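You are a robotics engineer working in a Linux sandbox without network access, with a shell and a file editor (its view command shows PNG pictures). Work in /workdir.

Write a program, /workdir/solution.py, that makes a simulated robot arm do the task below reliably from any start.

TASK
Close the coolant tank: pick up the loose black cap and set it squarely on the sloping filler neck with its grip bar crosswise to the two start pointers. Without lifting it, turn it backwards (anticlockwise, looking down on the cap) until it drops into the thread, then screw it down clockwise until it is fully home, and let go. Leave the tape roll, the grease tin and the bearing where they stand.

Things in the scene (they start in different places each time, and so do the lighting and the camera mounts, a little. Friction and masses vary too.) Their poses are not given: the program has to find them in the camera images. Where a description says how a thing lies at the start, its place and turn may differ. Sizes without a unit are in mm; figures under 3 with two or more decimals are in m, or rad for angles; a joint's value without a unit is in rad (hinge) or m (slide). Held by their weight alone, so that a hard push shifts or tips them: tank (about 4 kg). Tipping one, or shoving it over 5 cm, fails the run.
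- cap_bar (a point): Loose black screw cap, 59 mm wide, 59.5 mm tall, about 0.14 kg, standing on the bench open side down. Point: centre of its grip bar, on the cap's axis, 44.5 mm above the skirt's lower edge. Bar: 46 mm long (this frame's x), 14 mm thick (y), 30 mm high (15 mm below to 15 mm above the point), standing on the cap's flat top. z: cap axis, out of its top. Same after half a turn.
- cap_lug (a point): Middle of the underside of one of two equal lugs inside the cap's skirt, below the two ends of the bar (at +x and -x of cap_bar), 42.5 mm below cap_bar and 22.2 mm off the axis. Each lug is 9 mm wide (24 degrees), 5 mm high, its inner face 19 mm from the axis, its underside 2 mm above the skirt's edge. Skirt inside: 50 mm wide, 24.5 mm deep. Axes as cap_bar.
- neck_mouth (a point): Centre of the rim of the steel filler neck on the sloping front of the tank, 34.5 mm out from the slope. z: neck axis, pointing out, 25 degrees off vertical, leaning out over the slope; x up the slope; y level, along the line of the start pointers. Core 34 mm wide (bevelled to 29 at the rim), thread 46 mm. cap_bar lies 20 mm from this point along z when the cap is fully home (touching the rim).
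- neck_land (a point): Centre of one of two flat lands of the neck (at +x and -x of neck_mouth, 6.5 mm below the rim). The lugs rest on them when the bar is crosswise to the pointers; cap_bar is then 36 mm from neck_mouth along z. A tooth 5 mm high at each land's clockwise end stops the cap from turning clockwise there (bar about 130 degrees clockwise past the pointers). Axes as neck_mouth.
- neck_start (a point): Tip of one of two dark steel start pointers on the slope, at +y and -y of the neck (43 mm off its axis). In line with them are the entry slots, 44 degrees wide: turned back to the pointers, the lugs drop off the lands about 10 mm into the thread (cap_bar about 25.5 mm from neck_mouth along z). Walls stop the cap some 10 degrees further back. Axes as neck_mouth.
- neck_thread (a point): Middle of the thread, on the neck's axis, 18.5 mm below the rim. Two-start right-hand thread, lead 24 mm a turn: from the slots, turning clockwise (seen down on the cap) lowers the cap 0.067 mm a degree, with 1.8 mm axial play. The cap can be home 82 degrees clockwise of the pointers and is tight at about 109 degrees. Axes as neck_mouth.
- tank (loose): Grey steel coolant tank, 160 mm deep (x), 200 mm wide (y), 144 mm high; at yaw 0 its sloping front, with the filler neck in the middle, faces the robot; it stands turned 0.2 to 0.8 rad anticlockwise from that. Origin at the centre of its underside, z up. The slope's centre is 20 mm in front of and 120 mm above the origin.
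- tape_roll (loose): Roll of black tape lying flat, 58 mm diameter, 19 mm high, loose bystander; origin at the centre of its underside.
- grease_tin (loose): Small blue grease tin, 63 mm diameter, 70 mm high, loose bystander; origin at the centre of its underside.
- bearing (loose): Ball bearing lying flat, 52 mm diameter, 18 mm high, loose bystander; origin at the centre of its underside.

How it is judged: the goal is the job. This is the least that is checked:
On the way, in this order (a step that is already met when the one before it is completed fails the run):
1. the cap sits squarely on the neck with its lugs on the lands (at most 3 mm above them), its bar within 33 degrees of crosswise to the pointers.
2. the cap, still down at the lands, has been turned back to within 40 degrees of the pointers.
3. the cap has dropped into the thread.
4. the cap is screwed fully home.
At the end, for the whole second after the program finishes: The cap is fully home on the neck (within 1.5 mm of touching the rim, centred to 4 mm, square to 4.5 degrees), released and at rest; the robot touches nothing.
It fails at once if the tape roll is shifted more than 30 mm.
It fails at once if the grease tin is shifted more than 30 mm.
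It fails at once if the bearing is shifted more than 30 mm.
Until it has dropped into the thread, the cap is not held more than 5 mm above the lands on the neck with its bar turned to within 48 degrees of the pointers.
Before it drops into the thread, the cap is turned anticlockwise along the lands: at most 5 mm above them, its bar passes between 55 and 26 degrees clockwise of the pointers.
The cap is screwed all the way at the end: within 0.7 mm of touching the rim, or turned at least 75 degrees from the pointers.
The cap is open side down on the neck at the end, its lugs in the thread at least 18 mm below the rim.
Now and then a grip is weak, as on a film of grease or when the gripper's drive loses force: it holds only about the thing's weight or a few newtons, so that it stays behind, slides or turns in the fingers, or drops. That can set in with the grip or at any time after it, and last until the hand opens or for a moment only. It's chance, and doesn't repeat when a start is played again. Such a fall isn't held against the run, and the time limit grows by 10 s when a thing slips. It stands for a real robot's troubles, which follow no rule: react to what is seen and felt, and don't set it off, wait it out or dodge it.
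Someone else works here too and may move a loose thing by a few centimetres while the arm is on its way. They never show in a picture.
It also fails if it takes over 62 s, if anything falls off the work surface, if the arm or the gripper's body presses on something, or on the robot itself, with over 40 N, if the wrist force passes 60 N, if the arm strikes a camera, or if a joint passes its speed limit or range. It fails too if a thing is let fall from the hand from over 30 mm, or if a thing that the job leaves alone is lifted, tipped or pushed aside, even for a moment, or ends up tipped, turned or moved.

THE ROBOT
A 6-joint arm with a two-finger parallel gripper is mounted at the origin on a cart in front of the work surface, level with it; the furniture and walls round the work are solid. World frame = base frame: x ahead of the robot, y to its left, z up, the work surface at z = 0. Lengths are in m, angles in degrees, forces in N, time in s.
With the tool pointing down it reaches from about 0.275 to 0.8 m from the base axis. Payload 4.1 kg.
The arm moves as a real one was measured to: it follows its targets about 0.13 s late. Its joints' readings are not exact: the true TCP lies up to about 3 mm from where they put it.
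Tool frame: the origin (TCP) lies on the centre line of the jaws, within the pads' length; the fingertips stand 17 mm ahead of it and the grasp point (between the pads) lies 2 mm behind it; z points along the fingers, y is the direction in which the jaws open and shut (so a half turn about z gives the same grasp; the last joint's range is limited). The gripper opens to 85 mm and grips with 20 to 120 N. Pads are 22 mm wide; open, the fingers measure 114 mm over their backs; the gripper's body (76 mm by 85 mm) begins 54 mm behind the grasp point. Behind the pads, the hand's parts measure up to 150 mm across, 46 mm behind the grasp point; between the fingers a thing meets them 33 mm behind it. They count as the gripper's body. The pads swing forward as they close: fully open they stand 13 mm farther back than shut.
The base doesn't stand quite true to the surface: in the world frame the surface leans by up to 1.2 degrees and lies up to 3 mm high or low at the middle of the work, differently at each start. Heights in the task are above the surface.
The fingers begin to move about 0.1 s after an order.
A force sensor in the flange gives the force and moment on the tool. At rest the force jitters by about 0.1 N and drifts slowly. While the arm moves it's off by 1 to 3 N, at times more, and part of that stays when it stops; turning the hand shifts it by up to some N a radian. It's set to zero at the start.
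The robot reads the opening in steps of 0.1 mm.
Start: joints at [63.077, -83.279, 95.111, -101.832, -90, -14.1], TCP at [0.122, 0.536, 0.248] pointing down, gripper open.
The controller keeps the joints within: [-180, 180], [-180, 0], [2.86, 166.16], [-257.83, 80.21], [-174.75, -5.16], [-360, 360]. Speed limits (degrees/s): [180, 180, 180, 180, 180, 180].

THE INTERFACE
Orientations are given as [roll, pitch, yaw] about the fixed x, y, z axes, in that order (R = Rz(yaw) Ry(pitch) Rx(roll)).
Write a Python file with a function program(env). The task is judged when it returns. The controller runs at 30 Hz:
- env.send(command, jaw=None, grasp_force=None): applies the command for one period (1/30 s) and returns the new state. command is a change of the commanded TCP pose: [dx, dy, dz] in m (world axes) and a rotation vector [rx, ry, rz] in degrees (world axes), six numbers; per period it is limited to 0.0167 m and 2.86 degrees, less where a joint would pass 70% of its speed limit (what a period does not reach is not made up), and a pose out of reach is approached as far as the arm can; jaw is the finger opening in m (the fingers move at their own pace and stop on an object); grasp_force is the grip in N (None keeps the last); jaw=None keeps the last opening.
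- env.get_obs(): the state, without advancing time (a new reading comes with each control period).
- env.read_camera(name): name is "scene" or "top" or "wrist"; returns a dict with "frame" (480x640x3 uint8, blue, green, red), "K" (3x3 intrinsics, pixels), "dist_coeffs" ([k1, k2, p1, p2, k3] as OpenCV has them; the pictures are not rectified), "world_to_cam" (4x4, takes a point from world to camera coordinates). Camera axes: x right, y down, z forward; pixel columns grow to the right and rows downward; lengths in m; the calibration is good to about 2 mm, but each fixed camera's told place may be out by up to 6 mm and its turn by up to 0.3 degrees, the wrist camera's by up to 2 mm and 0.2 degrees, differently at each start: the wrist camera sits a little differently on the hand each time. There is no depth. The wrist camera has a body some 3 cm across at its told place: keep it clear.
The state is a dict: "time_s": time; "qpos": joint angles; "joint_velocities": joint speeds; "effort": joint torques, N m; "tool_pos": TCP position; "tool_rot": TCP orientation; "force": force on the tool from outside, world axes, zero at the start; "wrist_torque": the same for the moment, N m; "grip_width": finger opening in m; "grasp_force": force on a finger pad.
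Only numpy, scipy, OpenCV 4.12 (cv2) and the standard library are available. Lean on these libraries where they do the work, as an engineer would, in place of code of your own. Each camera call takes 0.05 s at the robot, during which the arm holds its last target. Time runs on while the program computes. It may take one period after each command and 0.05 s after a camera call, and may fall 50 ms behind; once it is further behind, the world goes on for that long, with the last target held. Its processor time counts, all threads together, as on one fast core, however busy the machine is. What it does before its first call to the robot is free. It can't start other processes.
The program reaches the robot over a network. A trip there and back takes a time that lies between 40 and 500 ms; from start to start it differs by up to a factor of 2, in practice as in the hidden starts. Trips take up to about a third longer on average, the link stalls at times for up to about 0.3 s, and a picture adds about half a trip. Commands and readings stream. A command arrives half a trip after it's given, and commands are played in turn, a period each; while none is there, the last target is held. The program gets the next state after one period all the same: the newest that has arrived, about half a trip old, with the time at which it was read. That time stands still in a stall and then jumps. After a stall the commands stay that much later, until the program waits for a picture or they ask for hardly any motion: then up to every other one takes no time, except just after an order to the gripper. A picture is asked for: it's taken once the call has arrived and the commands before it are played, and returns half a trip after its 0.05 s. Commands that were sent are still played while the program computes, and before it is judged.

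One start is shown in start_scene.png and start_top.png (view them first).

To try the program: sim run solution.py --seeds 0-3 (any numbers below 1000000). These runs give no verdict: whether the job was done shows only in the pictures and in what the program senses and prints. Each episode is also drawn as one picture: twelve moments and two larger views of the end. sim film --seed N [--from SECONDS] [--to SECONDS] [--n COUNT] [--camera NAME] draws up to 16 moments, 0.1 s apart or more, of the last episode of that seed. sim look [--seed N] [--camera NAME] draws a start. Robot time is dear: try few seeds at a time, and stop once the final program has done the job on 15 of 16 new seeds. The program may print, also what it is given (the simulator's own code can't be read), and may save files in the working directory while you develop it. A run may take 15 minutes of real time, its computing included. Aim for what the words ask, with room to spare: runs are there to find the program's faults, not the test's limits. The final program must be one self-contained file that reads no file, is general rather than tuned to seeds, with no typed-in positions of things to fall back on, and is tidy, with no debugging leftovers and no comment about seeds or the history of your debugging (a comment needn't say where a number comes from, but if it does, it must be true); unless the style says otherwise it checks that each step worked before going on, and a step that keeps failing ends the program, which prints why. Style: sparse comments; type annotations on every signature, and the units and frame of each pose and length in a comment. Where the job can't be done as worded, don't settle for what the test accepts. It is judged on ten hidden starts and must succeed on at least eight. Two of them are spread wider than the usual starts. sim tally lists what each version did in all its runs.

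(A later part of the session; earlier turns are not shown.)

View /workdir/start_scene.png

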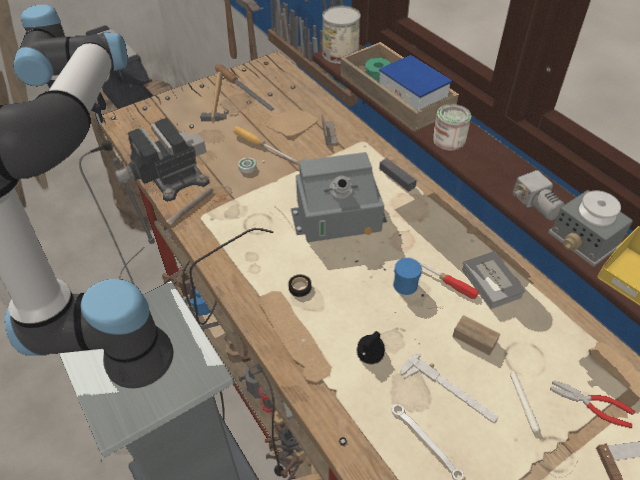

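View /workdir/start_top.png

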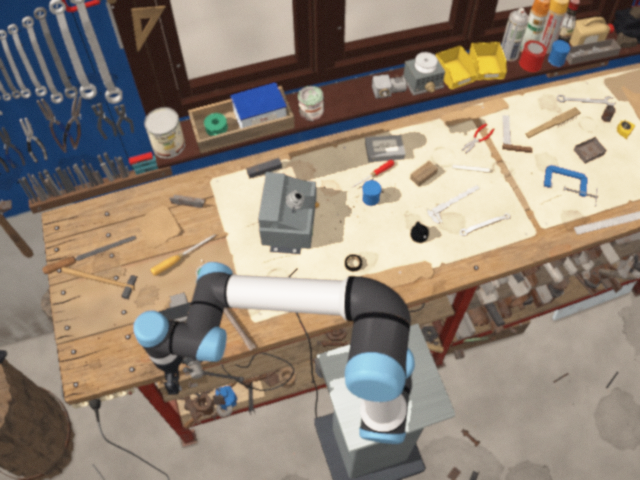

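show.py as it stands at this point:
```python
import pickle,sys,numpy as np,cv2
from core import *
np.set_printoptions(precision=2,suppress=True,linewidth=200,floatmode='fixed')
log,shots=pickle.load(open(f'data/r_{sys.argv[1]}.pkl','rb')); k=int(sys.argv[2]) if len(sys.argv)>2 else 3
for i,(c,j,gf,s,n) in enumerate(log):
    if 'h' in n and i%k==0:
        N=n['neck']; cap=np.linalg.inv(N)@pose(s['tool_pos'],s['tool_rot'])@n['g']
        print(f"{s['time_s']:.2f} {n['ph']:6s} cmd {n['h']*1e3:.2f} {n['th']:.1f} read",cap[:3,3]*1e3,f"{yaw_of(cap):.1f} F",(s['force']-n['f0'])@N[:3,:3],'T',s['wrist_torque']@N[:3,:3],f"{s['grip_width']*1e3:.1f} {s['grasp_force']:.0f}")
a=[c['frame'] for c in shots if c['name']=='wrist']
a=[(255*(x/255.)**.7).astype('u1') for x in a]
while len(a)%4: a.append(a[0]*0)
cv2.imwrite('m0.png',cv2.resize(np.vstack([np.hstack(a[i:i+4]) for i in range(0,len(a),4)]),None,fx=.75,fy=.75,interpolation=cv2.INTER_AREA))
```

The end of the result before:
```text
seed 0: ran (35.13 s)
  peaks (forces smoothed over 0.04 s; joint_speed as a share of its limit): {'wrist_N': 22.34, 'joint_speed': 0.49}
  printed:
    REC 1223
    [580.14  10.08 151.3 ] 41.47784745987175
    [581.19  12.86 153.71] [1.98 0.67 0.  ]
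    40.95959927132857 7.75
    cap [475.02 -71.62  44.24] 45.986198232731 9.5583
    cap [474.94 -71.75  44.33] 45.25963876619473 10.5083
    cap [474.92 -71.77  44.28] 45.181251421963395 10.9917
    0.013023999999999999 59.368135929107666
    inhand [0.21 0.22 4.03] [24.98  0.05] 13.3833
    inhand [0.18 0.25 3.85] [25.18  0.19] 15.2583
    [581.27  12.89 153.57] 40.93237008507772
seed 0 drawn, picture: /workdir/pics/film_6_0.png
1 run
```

```bash
cd /workdir; python3 show.py 1223 4
```

View /workdir/m0.png

View /workdir/pics/film_6_0.png

```text
16.61 land   cmd 47.00 0.0 read [-0.09  0.06 46.90] -0.0 F [-0.09 -0.08 -0.56] T [-0.06  0.77 -0.02] 13.0 59
16.75 land   cmd 46.33 0.0 read [-0.10  0.04 46.88] -0.0 F [-0.13  0.38 -0.09] T [-0.06  0.76 -0.01] 13.0 59
16.88 land   cmd 45.67 0.0 read [-0.09  0.05 46.46] -0.0 F [ 0.22 -0.38 -0.21] T [-0.09  0.76 -0.02] 13.0 59
17.01 land   cmd 45.00 0.0 read [-0.10  0.05 45.83] -0.0 F [-0.36 -1.12 -0.01] T [-0.10  0.78 -0.01] 13.0 59
17.15 land   cmd 44.33 0.0 read [-0.09  0.05 45.16] -0.0 F [-0.46 -0.18  0.32] T [-0.07  0.75 -0.02] 13.0 59
17.28 land   cmd 43.67 0.0 read [-0.09  0.06 44.49] -0.0 F [-0.01 -0.34 -0.26] T [-0.09  0.77 -0.02] 13.0 59
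17.42 land   cmd 43.00 0.0 read [-0.09  0.06 43.82] -0.0 F [-0.97 -0.74 -0.58] T [-0.09  0.78 -0.02] 13.0 59
17.55 land   cmd 42.33 0.0 read [-0.09  0.05 43.16] -0.0 F [-1.11 -0.75 -0.91] T [-0.10  0.81 -0.00] 13.0 59
17.68 land   cmd 41.67 0.0 read [-0.09  0.06 42.49] -0.0 F [-1.51  0.25 -0.55] T [-0.09  0.80 -0.01] 13.0 59
17.82 land   cmd 41.00 0.0 read [-0.09  0.05 41.82] -0.0 F [-0.80  0.30 -0.12] T [-0.06  0.78 -0.00] 13.0 59
17.94 land   cmd 40.33 0.0 read [-0.09  0.06 41.20] -0.0 F [-0.21 -0.07 -0.34] T [-0.09  0.77 -0.03] 13.0 59
18.08 land   cmd 39.67 0.0 read [-0.09  0.06 40.48] -0.0 F [ 0.41 -0.37 -0.52] T [-0.08  0.73 -0.03] 13.0 59
18.21 land   cmd 39.00 0.0 read [-0.09  0.06 39.86] -0.0 F [-0.73  0.20 -0.48] T [-0.08  0.76 -0.02] 13.0 59
18.34 land   cmd 38.33 0.0 read [-0.10  0.06 39.19] -0.0 F [-0.70 -1.06 -0.27] T [-0.11  0.78 -0.01] 13.0 59
18.48 land   cmd 37.67 0.0 read [-0.09  0.06 38.53] -0.0 F [-0.03 -0.97 -0.04] T [-0.10  0.76 -0.01] 13.0 59
18.62 land   cmd 37.00 0.0 read [-0.09  0.05 38.03] -0.0 F [-0.26 -0.35  0.37] T [-0.08  0.76 -0.01] 13.0 59
18.75 land   cmd 36.33 0.0 read [-0.09  0.05 37.43] -0.0 F [-0.50 -0.29 -0.20] T [-0.08  0.77 -0.01] 13.0 59
18.88 land   cmd 35.67 0.0 read [-0.09  0.06 36.78] -0.0 F [ 0.14 -0.86 -0.22] T [-0.11  0.76 -0.02] 13.0 59
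19.02 land   cmd 35.00 0.0 read [-0.09  0.06 36.11] -0.0 F [-0.60 -1.23 -0.32] T [-0.10  0.77 -0.01] 13.0 59
19.14 land   cmd 34.33 0.0 read [-0.09  0.05 35.49] -0.0 F [-0.44 -0.65 -0.28] T [-0.10  0.76 -0.03] 13.0 59
19.27 land   cmd 33.67 0.0 read [-0.09  0.06 34.82] -0.0 F [-0.07 -0.11 -0.42] T [-0.09  0.75 -0.02] 13.0 59
19.42 hold   cmd 33.33 0.0 read [ 0.13 -0.22 34.58] 0.0 F [-1.89  1.47 11.31] T [ 0.46  1.20 -0.02] 13.0 60
19.55 hold   cmd 33.33 0.0 read [ 0.35 -0.47 34.43] 0.0 F [-2.48  2.70 18.29] T [ 0.81  1.47 -0.03] 13.0 61
19.68 hold   cmd 33.33 0.0 read [ 0.42 -0.54 34.40] 0.0 F [-1.31  2.65 18.27] T [ 0.72  1.32 -0.03] 13.0 62
19.82 hold   cmd 33.33 0.0 read [ 0.47 -0.55 34.38] 0.0 F [-1.48  2.53 19.08] T [ 0.76  1.35 -0.03] 13.0 62
20.08 back   cmd 33.47 0.0 read [ 0.46 -0.56 34.38] 0.0 F [-1.62  2.84 18.98] T [ 0.77  1.35 -0.03] 13.0 62
20.22 back   cmd 33.73 0.0 read [ 0.43 -0.57 34.43] 0.0 F [-1.05  1.63 16.66] T [ 0.48  1.21 -0.03] 13.0 61
20.35 back   cmd 34.00 0.0 read [ 0.38 -0.55 34.52] 0.0 F [-0.12 -0.35 11.99] T [-0.08  0.92 -0.03] 13.0 61
20.48 back   cmd 34.27 0.0 read [ 0.33 -0.51 34.60] 0.0 F [ 1.00 -2.10  7.30] T [-0.53  0.58 -0.03] 13.0 60
20.62 back   cmd 34.53 0.0 read [ 0.23 -0.36 34.66] 0.0 F [ 1.04 -1.64  4.74] T [-0.39  0.61 -0.03] 13.0 60
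20.75 back   cmd 34.80 0.0 read [ 0.11 -0.21 34.71] 0.0 F [ 0.83 -1.19  2.72] T [-0.24  0.66 -0.03] 13.0 59
20.88 turn   cmd 34.80 6.0 read [-0.01 -0.04 34.76] 0.3 F [-0.22 -0.40  0.82] T [-0.08  0.76 -0.03] 13.0 59
21.02 turn   cmd 34.80 12.0 read [-0.05  0.01 34.77] 4.5 F [-0.04  0.62  0.57] T [-0.08  0.74 -0.02] 13.0 59
21.14 turn   cmd 34.80 18.0 read [-0.05  0.01 34.77] 9.6 F [0.65 1.15 0.48] T [-0.10  0.73 -0.01] 13.0 59
21.28 turn   cmd 34.80 24.0 read [-0.05 -0.00 34.79] 15.8 F [0.81 2.73 0.13] T [-0.05  0.73 -0.01] 13.0 59
21.42 turn   cmd 34.80 30.0 read [-0.05 -0.01 34.79] 21.8 F [0.66 2.37 0.58] T [-0.05  0.72 -0.02] 13.0 59
21.55 turn   cmd 34.80 36.0 read [-0.04 -0.01 34.80] 27.8 F [-0.92  3.57  0.77] T [-0.06  0.74 -0.01] 13.0 59
21.68 turn   cmd 34.80 42.0 read [-0.03 -0.01 34.80] 33.4 F [-1.27  3.12  0.39] T [-0.01  0.75 -0.01] 13.0 59
21.82 turn   cmd 34.80 48.0 read [-0.03 -0.01 34.80] 39.8 F [-0.15  2.83  0.34] T [ 0.01  0.74 -0.00] 13.0 59
21.95 turn   cmd 34.80 54.0 read [-0.03 -0.00 34.80] 45.8 F [-1.76  4.23  0.25] T [ 0.04  0.79 -0.00] 13.0 59
22.08 turn   cmd 34.80 60.0 read [-0.03  0.00 34.80] 51.8 F [-2.12  3.27  1.10] T [0.04 0.79 0.00] 13.0 59
22.15 turn   cmd 34.80 66.0 read [-0.03 -0.00 34.79] 54.8 F [-2.71  4.58 -0.04] T [ 0.06  0.80 -0.01] 13.0 59
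22.35 turn   cmd 34.80 72.0 read [-0.03  0.01 34.78] 62.0 F [-2.83  5.35  0.24] T [ 0.08  0.82 -0.00] 13.0 59
22.48 turn   cmd 34.80 78.0 read [-0.03  0.01 34.79] 63.7 F [-4.10  4.93  1.11] T [ 0.10  0.85 -0.01] 13.0 59
22.62 turn   cmd 34.80 84.0 read [-0.05  0.02 34.78] 68.5 F [-4.79  5.62  1.29] T [0.08 0.87 0.00] 13.0 59
22.75 turn   cmd 34.80 90.0 read [-0.05  0.02 34.76] 74.3 F [-4.01  5.70  0.37] T [0.10 0.90 0.01] 13.0 59
22.88 hold   cmd 34.80 90.0 read [-0.08  0.05 34.73] 80.3 F [-4.10  5.71 -0.72] T [ 0.10  0.93 -0.01] 13.0 59
23.02 hold   cmd 34.80 90.0 read [-0.09  0.06 34.71] 86.3 F [-6.07  6.52 -0.15] T [0.10 0.99 0.01] 13.0 59
23.28 drop   cmd 34.63 90.0 read [-0.10  0.06 34.71] 89.9 F [-6.53  5.95 -0.42] T [ 0.12  1.00 -0.01] 13.0 59
23.42 drop   cmd 33.97 90.0 read [-0.08  0.05 34.62] 90.0 F [-6.20  6.16 -0.50] T [ 0.12  0.99 -0.01] 13.0 59
23.56 drop   cmd 33.30 90.0 read [-0.09  0.06 34.07] 90.0 F [-5.80  5.31 -0.46] T [ 0.10  0.99 -0.01] 13.0 59
23.69 drop   cmd 32.63 90.0 read [-0.10  0.05 33.45] 90.0 F [-7.18  5.47  0.48] T [ 0.10  1.01 -0.01] 13.0 59
23.81 drop   cmd 31.97 90.0 read [-0.10  0.06 32.86] 90.0 F [-6.36  5.29 -0.32] T [ 0.09  0.99 -0.02] 13.0 59
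23.96 drop   cmd 31.30 90.0 read [-0.10  0.06 32.19] 90.0 F [-5.85  5.28 -1.06] T [ 0.09  1.00 -0.01] 13.0 59
24.06 drop   cmd 30.63 90.0 read [-0.09  0.06 31.77] 90.0 F [-6.76  5.17 -1.30] T [ 0.09  1.00 -0.01] 13.0 59
24.06 drop   cmd 29.97 90.0 read [-0.09  0.06 31.77] 90.0 F [-6.76  5.17 -1.30] T [ 0.09  1.00 -0.01] 13.0 59
24.36 drop   cmd 29.30 90.0 read [-0.11  0.06 30.73] 90.0 F [-6.19  4.76 -0.61] T [ 0.07  0.99 -0.00] 13.0 59
24.49 drop   cmd 28.63 90.0 read [-0.09  0.06 30.44] 90.0 F [-6.27  4.94 -0.30] T [ 0.09  1.00 -0.01] 13.0 59
24.62 drop   cmd 27.97 90.0 read [-0.10  0.06 29.82] 90.0 F [-5.57  5.08 -0.22] T [ 0.10  0.98 -0.01] 13.0 59
24.76 drop   cmd 27.30 90.0 read [-0.09  0.06 29.17] 90.0 F [-6.67  6.53 -0.15] T [ 0.12  1.00 -0.02] 13.0 59
24.89 drop   cmd 26.63 90.0 read [-0.10  0.06 28.49] 90.0 F [-6.36  6.02 -0.49] T [ 0.13  1.01 -0.01] 13.0 59
25.02 drop   cmd 25.97 90.0 read [-0.09  0.05 27.83] 90.0 F [-6.35  5.01 -0.64] T [ 0.09  0.99 -0.01] 13.0 59
25.16 drop   cmd 25.30 90.0 read [-0.09  0.06 27.17] 90.0 F [-6.43  5.05 -0.21] T [ 0.10  0.99 -0.01] 13.0 59
25.28 drop   cmd 24.63 90.0 read [-0.10  0.05 26.54] 90.0 F [-6.60  5.05  0.07] T [ 0.10  1.00 -0.01] 13.0 59
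25.43 drop   cmd 23.97 90.0 read [-0.09  0.06 25.84] 90.0 F [-6.29  5.23 -0.80] T [ 0.09  0.97 -0.01] 13.0 59
25.56 drop   cmd 23.30 90.0 read [-0.09  0.06 25.17] 90.0 F [-6.36  5.60 -0.21] T [ 0.09  0.99 -0.01] 13.0 59
25.68 drop   cmd 22.63 90.0 read [ 0.01 -0.05 24.70] 90.0 F [-6.50  6.06  4.46] T [ 0.27  1.07 -0.01] 13.0 59
25.78 hold   cmd 22.47 90.0 read [ 0.12 -0.17 24.44] 90.0 F [-6.60  7.05 10.49] T [ 0.60  1.32 -0.04] 13.0 60
25.78 hold   cmd 22.47 90.0 read [ 0.12 -0.17 24.44] 90.0 F [-6.60  7.05 10.49] T [ 0.60  1.32 -0.04] 13.0 60
26.28 screw  cmd 23.60 89.0 read [ 0.77 -0.70 23.81] 90.1 F [-6.86  8.44 23.33] T [ 1.09  1.21 -0.07] 13.0 62
26.42 screw  cmd 23.33 85.0 read [ 0.56 -0.62 24.08] 89.4 F [-6.49  4.05 11.97] T [-0.00  1.00 -0.01] 13.0 61
26.55 screw  cmd 23.07 81.0 read [ 0.32 -0.47 24.02] 86.3 F [-6.20  5.15  8.97] T [0.12 1.04 0.00] 13.0 60
26.68 screw  cmd 22.80 77.0 read [ 0.34 -0.41 23.80] 82.5 F [-5.54  6.33 10.71] T [0.22 1.03 0.01] 13.0 60
26.82 screw  cmd 22.53 73.0 read [ 0.27 -0.44 23.55] 78.5 F [-7.00  5.50 11.92] T [0.26 1.29 0.02] 13.0 60
26.92 screw  cmd 22.27 69.0 read [ 0.30 -0.41 23.31] 75.5 F [-4.68  5.49  8.51] T [0.16 0.93 0.00] 13.0 60
26.92 screw  cmd 22.00 65.0 read [ 0.30 -0.41 23.31] 75.5 F [-4.68  5.49  8.51] T [0.16 0.93 0.00] 13.0 60
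27.21 screw  cmd 21.73 61.0 read [ 0.30 -0.38 22.92] 70.1 F [-4.53  5.44  9.23] T [ 0.17  0.94 -0.00] 13.0 60
27.35 screw  cmd 21.47 57.0 read [ 0.30 -0.38 22.74] 67.5 F [-4.16  5.08  8.77] T [0.18 0.92 0.01] 13.0 60
27.48 screw  cmd 21.20 53.0 read [ 0.31 -0.40 22.52] 63.7 F [-3.54  5.54 10.96] T [0.24 0.94 0.01] 13.0 60
27.62 screw  cmd 20.93 49.0 read [ 0.34 -0.44 22.32] 59.8 F [-3.39  5.52 11.14] T [0.25 1.03 0.01] 13.0 60
27.75 screw  cmd 20.67 45.0 read [ 0.31 -0.40 21.99] 55.8 F [-3.16  4.30 10.11] T [0.11 0.86 0.01] 13.0 60
27.88 screw  cmd 20.40 41.0 read [ 0.30 -0.39 21.70] 51.8 F [-2.68  4.57  9.02] T [ 0.15  0.82 -0.01] 13.0 60
28.01 screw  cmd 20.13 37.0 read [ 0.30 -0.39 21.45] 48.0 F [-2.29  4.12  9.05] T [ 0.14  0.84 -0.01] 13.0 60
28.15 screw  cmd 19.87 33.0 read [ 0.32 -0.40 21.19] 43.8 F [-2.13  3.45  8.36] T [0.16 0.85 0.01] 13.0 60
28.28 screw  cmd 19.60 29.0 read [ 0.35 -0.45 20.99] 39.8 F [-1.41  3.73 10.57] T [-0.02  0.67  0.02] 13.0 60
28.42 screw  cmd 19.33 25.0 read [ 0.32 -0.41 20.66] 35.8 F [-1.97  3.86 10.36] T [ 0.03  0.80 -0.00] 13.0 60
28.42 screw  cmd 19.07 21.0 read [ 0.32 -0.41 20.66] 35.8 F [-1.97  3.86 10.36] T [ 0.03  0.80 -0.00] 13.0 60
28.68 screw  cmd 18.80 17.0 read [ 0.31 -0.39 20.10] 27.8 F [-0.38  2.72  9.25] T [ 0.05  0.76 -0.01] 13.0 60
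28.82 screw  cmd 18.80 13.0 read [ 0.32 -0.41 19.92] 24.8 F [-2.07  2.38  9.15] T [0.07 0.81 0.00] 13.0 60
28.95 screw  cmd 18.80 9.5 read [ 0.34 -0.44 19.73] 21.2 F [-0.38  2.16 10.85] T [0.06 0.84 0.02] 13.0 60
29.08 screw  cmd 18.80 7.5 read [ 0.32 -0.44 19.48] 17.3 F [-0.41  1.37  9.16] T [-0.06  0.80 -0.01] 13.0 60
29.22 screw  cmd 18.80 5.5 read [ 0.21 -0.30 19.25] 13.2 F [-0.81  0.18  5.86] T [-0.04  0.76 -0.02] 13.0 60
29.35 screw  cmd 18.80 3.5 read [ 0.14 -0.20 19.11] 9.9 F [0.56 0.98 5.97] T [-0.04  0.74 -0.02] 13.0 60
29.48 screw  cmd 18.80 1.5 read [ 0.08 -0.14 19.01] 7.7 F [0.16 0.22 3.28] T [-0.06  0.74 -0.02] 13.0 59
29.62 screw  cmd 18.80 -0.5 read [ 0.04 -0.09 18.94] 5.6 F [-0.49  1.17  1.48] T [-0.08  0.74 -0.02] 13.0 59
29.75 screw  cmd 18.80 -2.5 read [ 0.01 -0.05 18.88] 3.6 F [0.83 0.72 1.55] T [-0.08  0.72 -0.03] 13.0 59
29.88 screw  cmd 18.80 -4.5 read [-0.03 -0.02 18.82] 1.6 F [0.06 0.11 0.75] T [-0.09  0.73 -0.01] 13.0 59
30.02 screw  cmd 18.80 -6.5 read [-0.04  0.01 18.79] -0.4 F [-0.06 -0.51  0.12] T [-0.10  0.73 -0.03] 13.0 59
30.15 screw  cmd 18.80 -8.5 read [-0.08  0.04 18.75] -2.4 F [ 0.02 -0.39  0.65] T [-0.11  0.73 -0.02] 13.0 59
30.15 screw  cmd 18.80 -10.5 read [-0.08  0.04 18.75] -2.4 F [ 0.02 -0.39  0.65] T [-0.11  0.73 -0.02] 13.0 59
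30.42 screw  cmd 18.80 -12.5 read [-0.11  0.08 18.69] -6.4 F [ 0.22 -1.82 -0.82] T [-0.11  0.76 -0.03] 13.0 59
30.55 screw  cmd 18.80 -14.5 read [-0.12  0.10 18.66] -8.4 F [-0.70 -1.76 -0.64] T [-0.06  0.77 -0.02] 13.0 59
30.68 screw  cmd 18.80 -16.5 read [-0.15  0.12 18.65] -10.4 F [-0.58 -0.64  0.36] T [0.05 0.88 0.00] 13.0 59
30.82 screw  cmd 18.80 -18.5 read [-0.18  0.14 18.63] -12.4 F [-0.66 -1.12  0.49] T [0.16 0.96 0.03] 13.0 59
30.95 screw  cmd 18.80 -20.5 read [-0.19  0.17 18.63] -14.4 F [-1.24 -0.53  1.20] T [0.27 1.05 0.07] 13.0 59
31.08 screw  cmd 18.80 -22.5 read [-0.18  0.19 18.63] -16.4 F [-1.25 -0.76  0.49] T [0.38 1.05 0.13] 13.0 59
31.22 screw  cmd 18.80 -24.5 read [-0.17  0.22 18.61] -18.4 F [-0.82 -1.30  0.04] T [0.46 1.03 0.19] 13.0 59
31.34 screw  cmd 18.80 -26.5 read [-0.14  0.26 18.61] -20.3 F [-1.31 -0.47  1.07] T [0.59 0.98 0.31] 13.0 59
31.48 screw  cmd 18.80 -28.5 read [-0.08  0.33 18.60] -22.4 F [-0.55  0.44  1.55] T [0.89 0.84 0.35] 13.0 59
31.62 hold   cmd 18.80 -30.0 read [-0.04  0.34 18.59] -24.4 F [-0.56 -0.92  0.52] T [0.67 0.75 0.38] 13.0 59
31.75 hold   cmd 18.80 -30.0 read [-0.02  0.35 18.58] -26.4 F [ 0.18 -0.34 -0.21] T [0.67 0.71 0.50] 13.0 59
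31.82 hold   cmd 18.80 -30.0 read [-0.00  0.35 18.59] -27.4 F [ 0.54 -0.93  0.19] T [0.79 0.74 0.55] 13.0 59
32.27 hold   cmd 18.80 -30.0 read [-0.01  0.35 18.59] -30.0 F [-0.47 -0.41 -0.69] T [0.53 0.75 0.54] 13.0 59
32.40 hold   cmd 18.80 -30.0 read [-0.01  0.11 18.71] -30.0 F [ 0.39 -2.83  0.61] T [-0.19  0.61 -0.04] 22.6 0
32.54 hold   cmd 18.80 -30.0 read [ 0.00  0.02 18.79] -30.0 F [ 0.05 -2.92  0.52] T [-0.18  0.65 -0.04] 39.8 0
32.67 hold   cmd 18.80 -30.0 read [-0.01  0.01 18.80] -30.0 F [-0.07 -3.33  0.28] T [-0.19  0.64 -0.04] 40.0 0
32.80 hold   cmd 18.80 -30.0 read [ 0.00  0.01 18.80] -30.0 F [-0.16 -3.30  0.08] T [-0.20  0.64 -0.04] 40.0 0
33.08 hold   cmd 18.80 -30.0 read [ 0.00  0.01 18.80] -30.0 F [ 0.12 -3.40  0.40] T [-0.19  0.64 -0.04] 40.0 0
33.20 hold   cmd 18.80 -30.0 read [-0.19  0.14 20.97] -30.0 F [ 0.17 -3.46 -1.13] T [-0.19  0.66 -0.05] 40.0 0
33.34 hold   cmd 18.80 -30.0 read [-0.16  0.03 39.89] -30.0 F [ 0.11 -4.52  0.31] T [-0.20  0.66 -0.04] 40.0 0
33.48 hold   cmd 18.80 -30.0 read [ 0.25 -0.30 61.64] -30.0 F [ 0.31 -2.19  1.61] T [-0.16  0.64 -0.05] 40.0 0
33.61 hold   cmd 18.80 -30.0 read [ 0.16 -0.15 68.09] -30.0 F [ 0.11 -3.76  0.27] T [-0.21  0.64 -0.05] 40.0 0
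```

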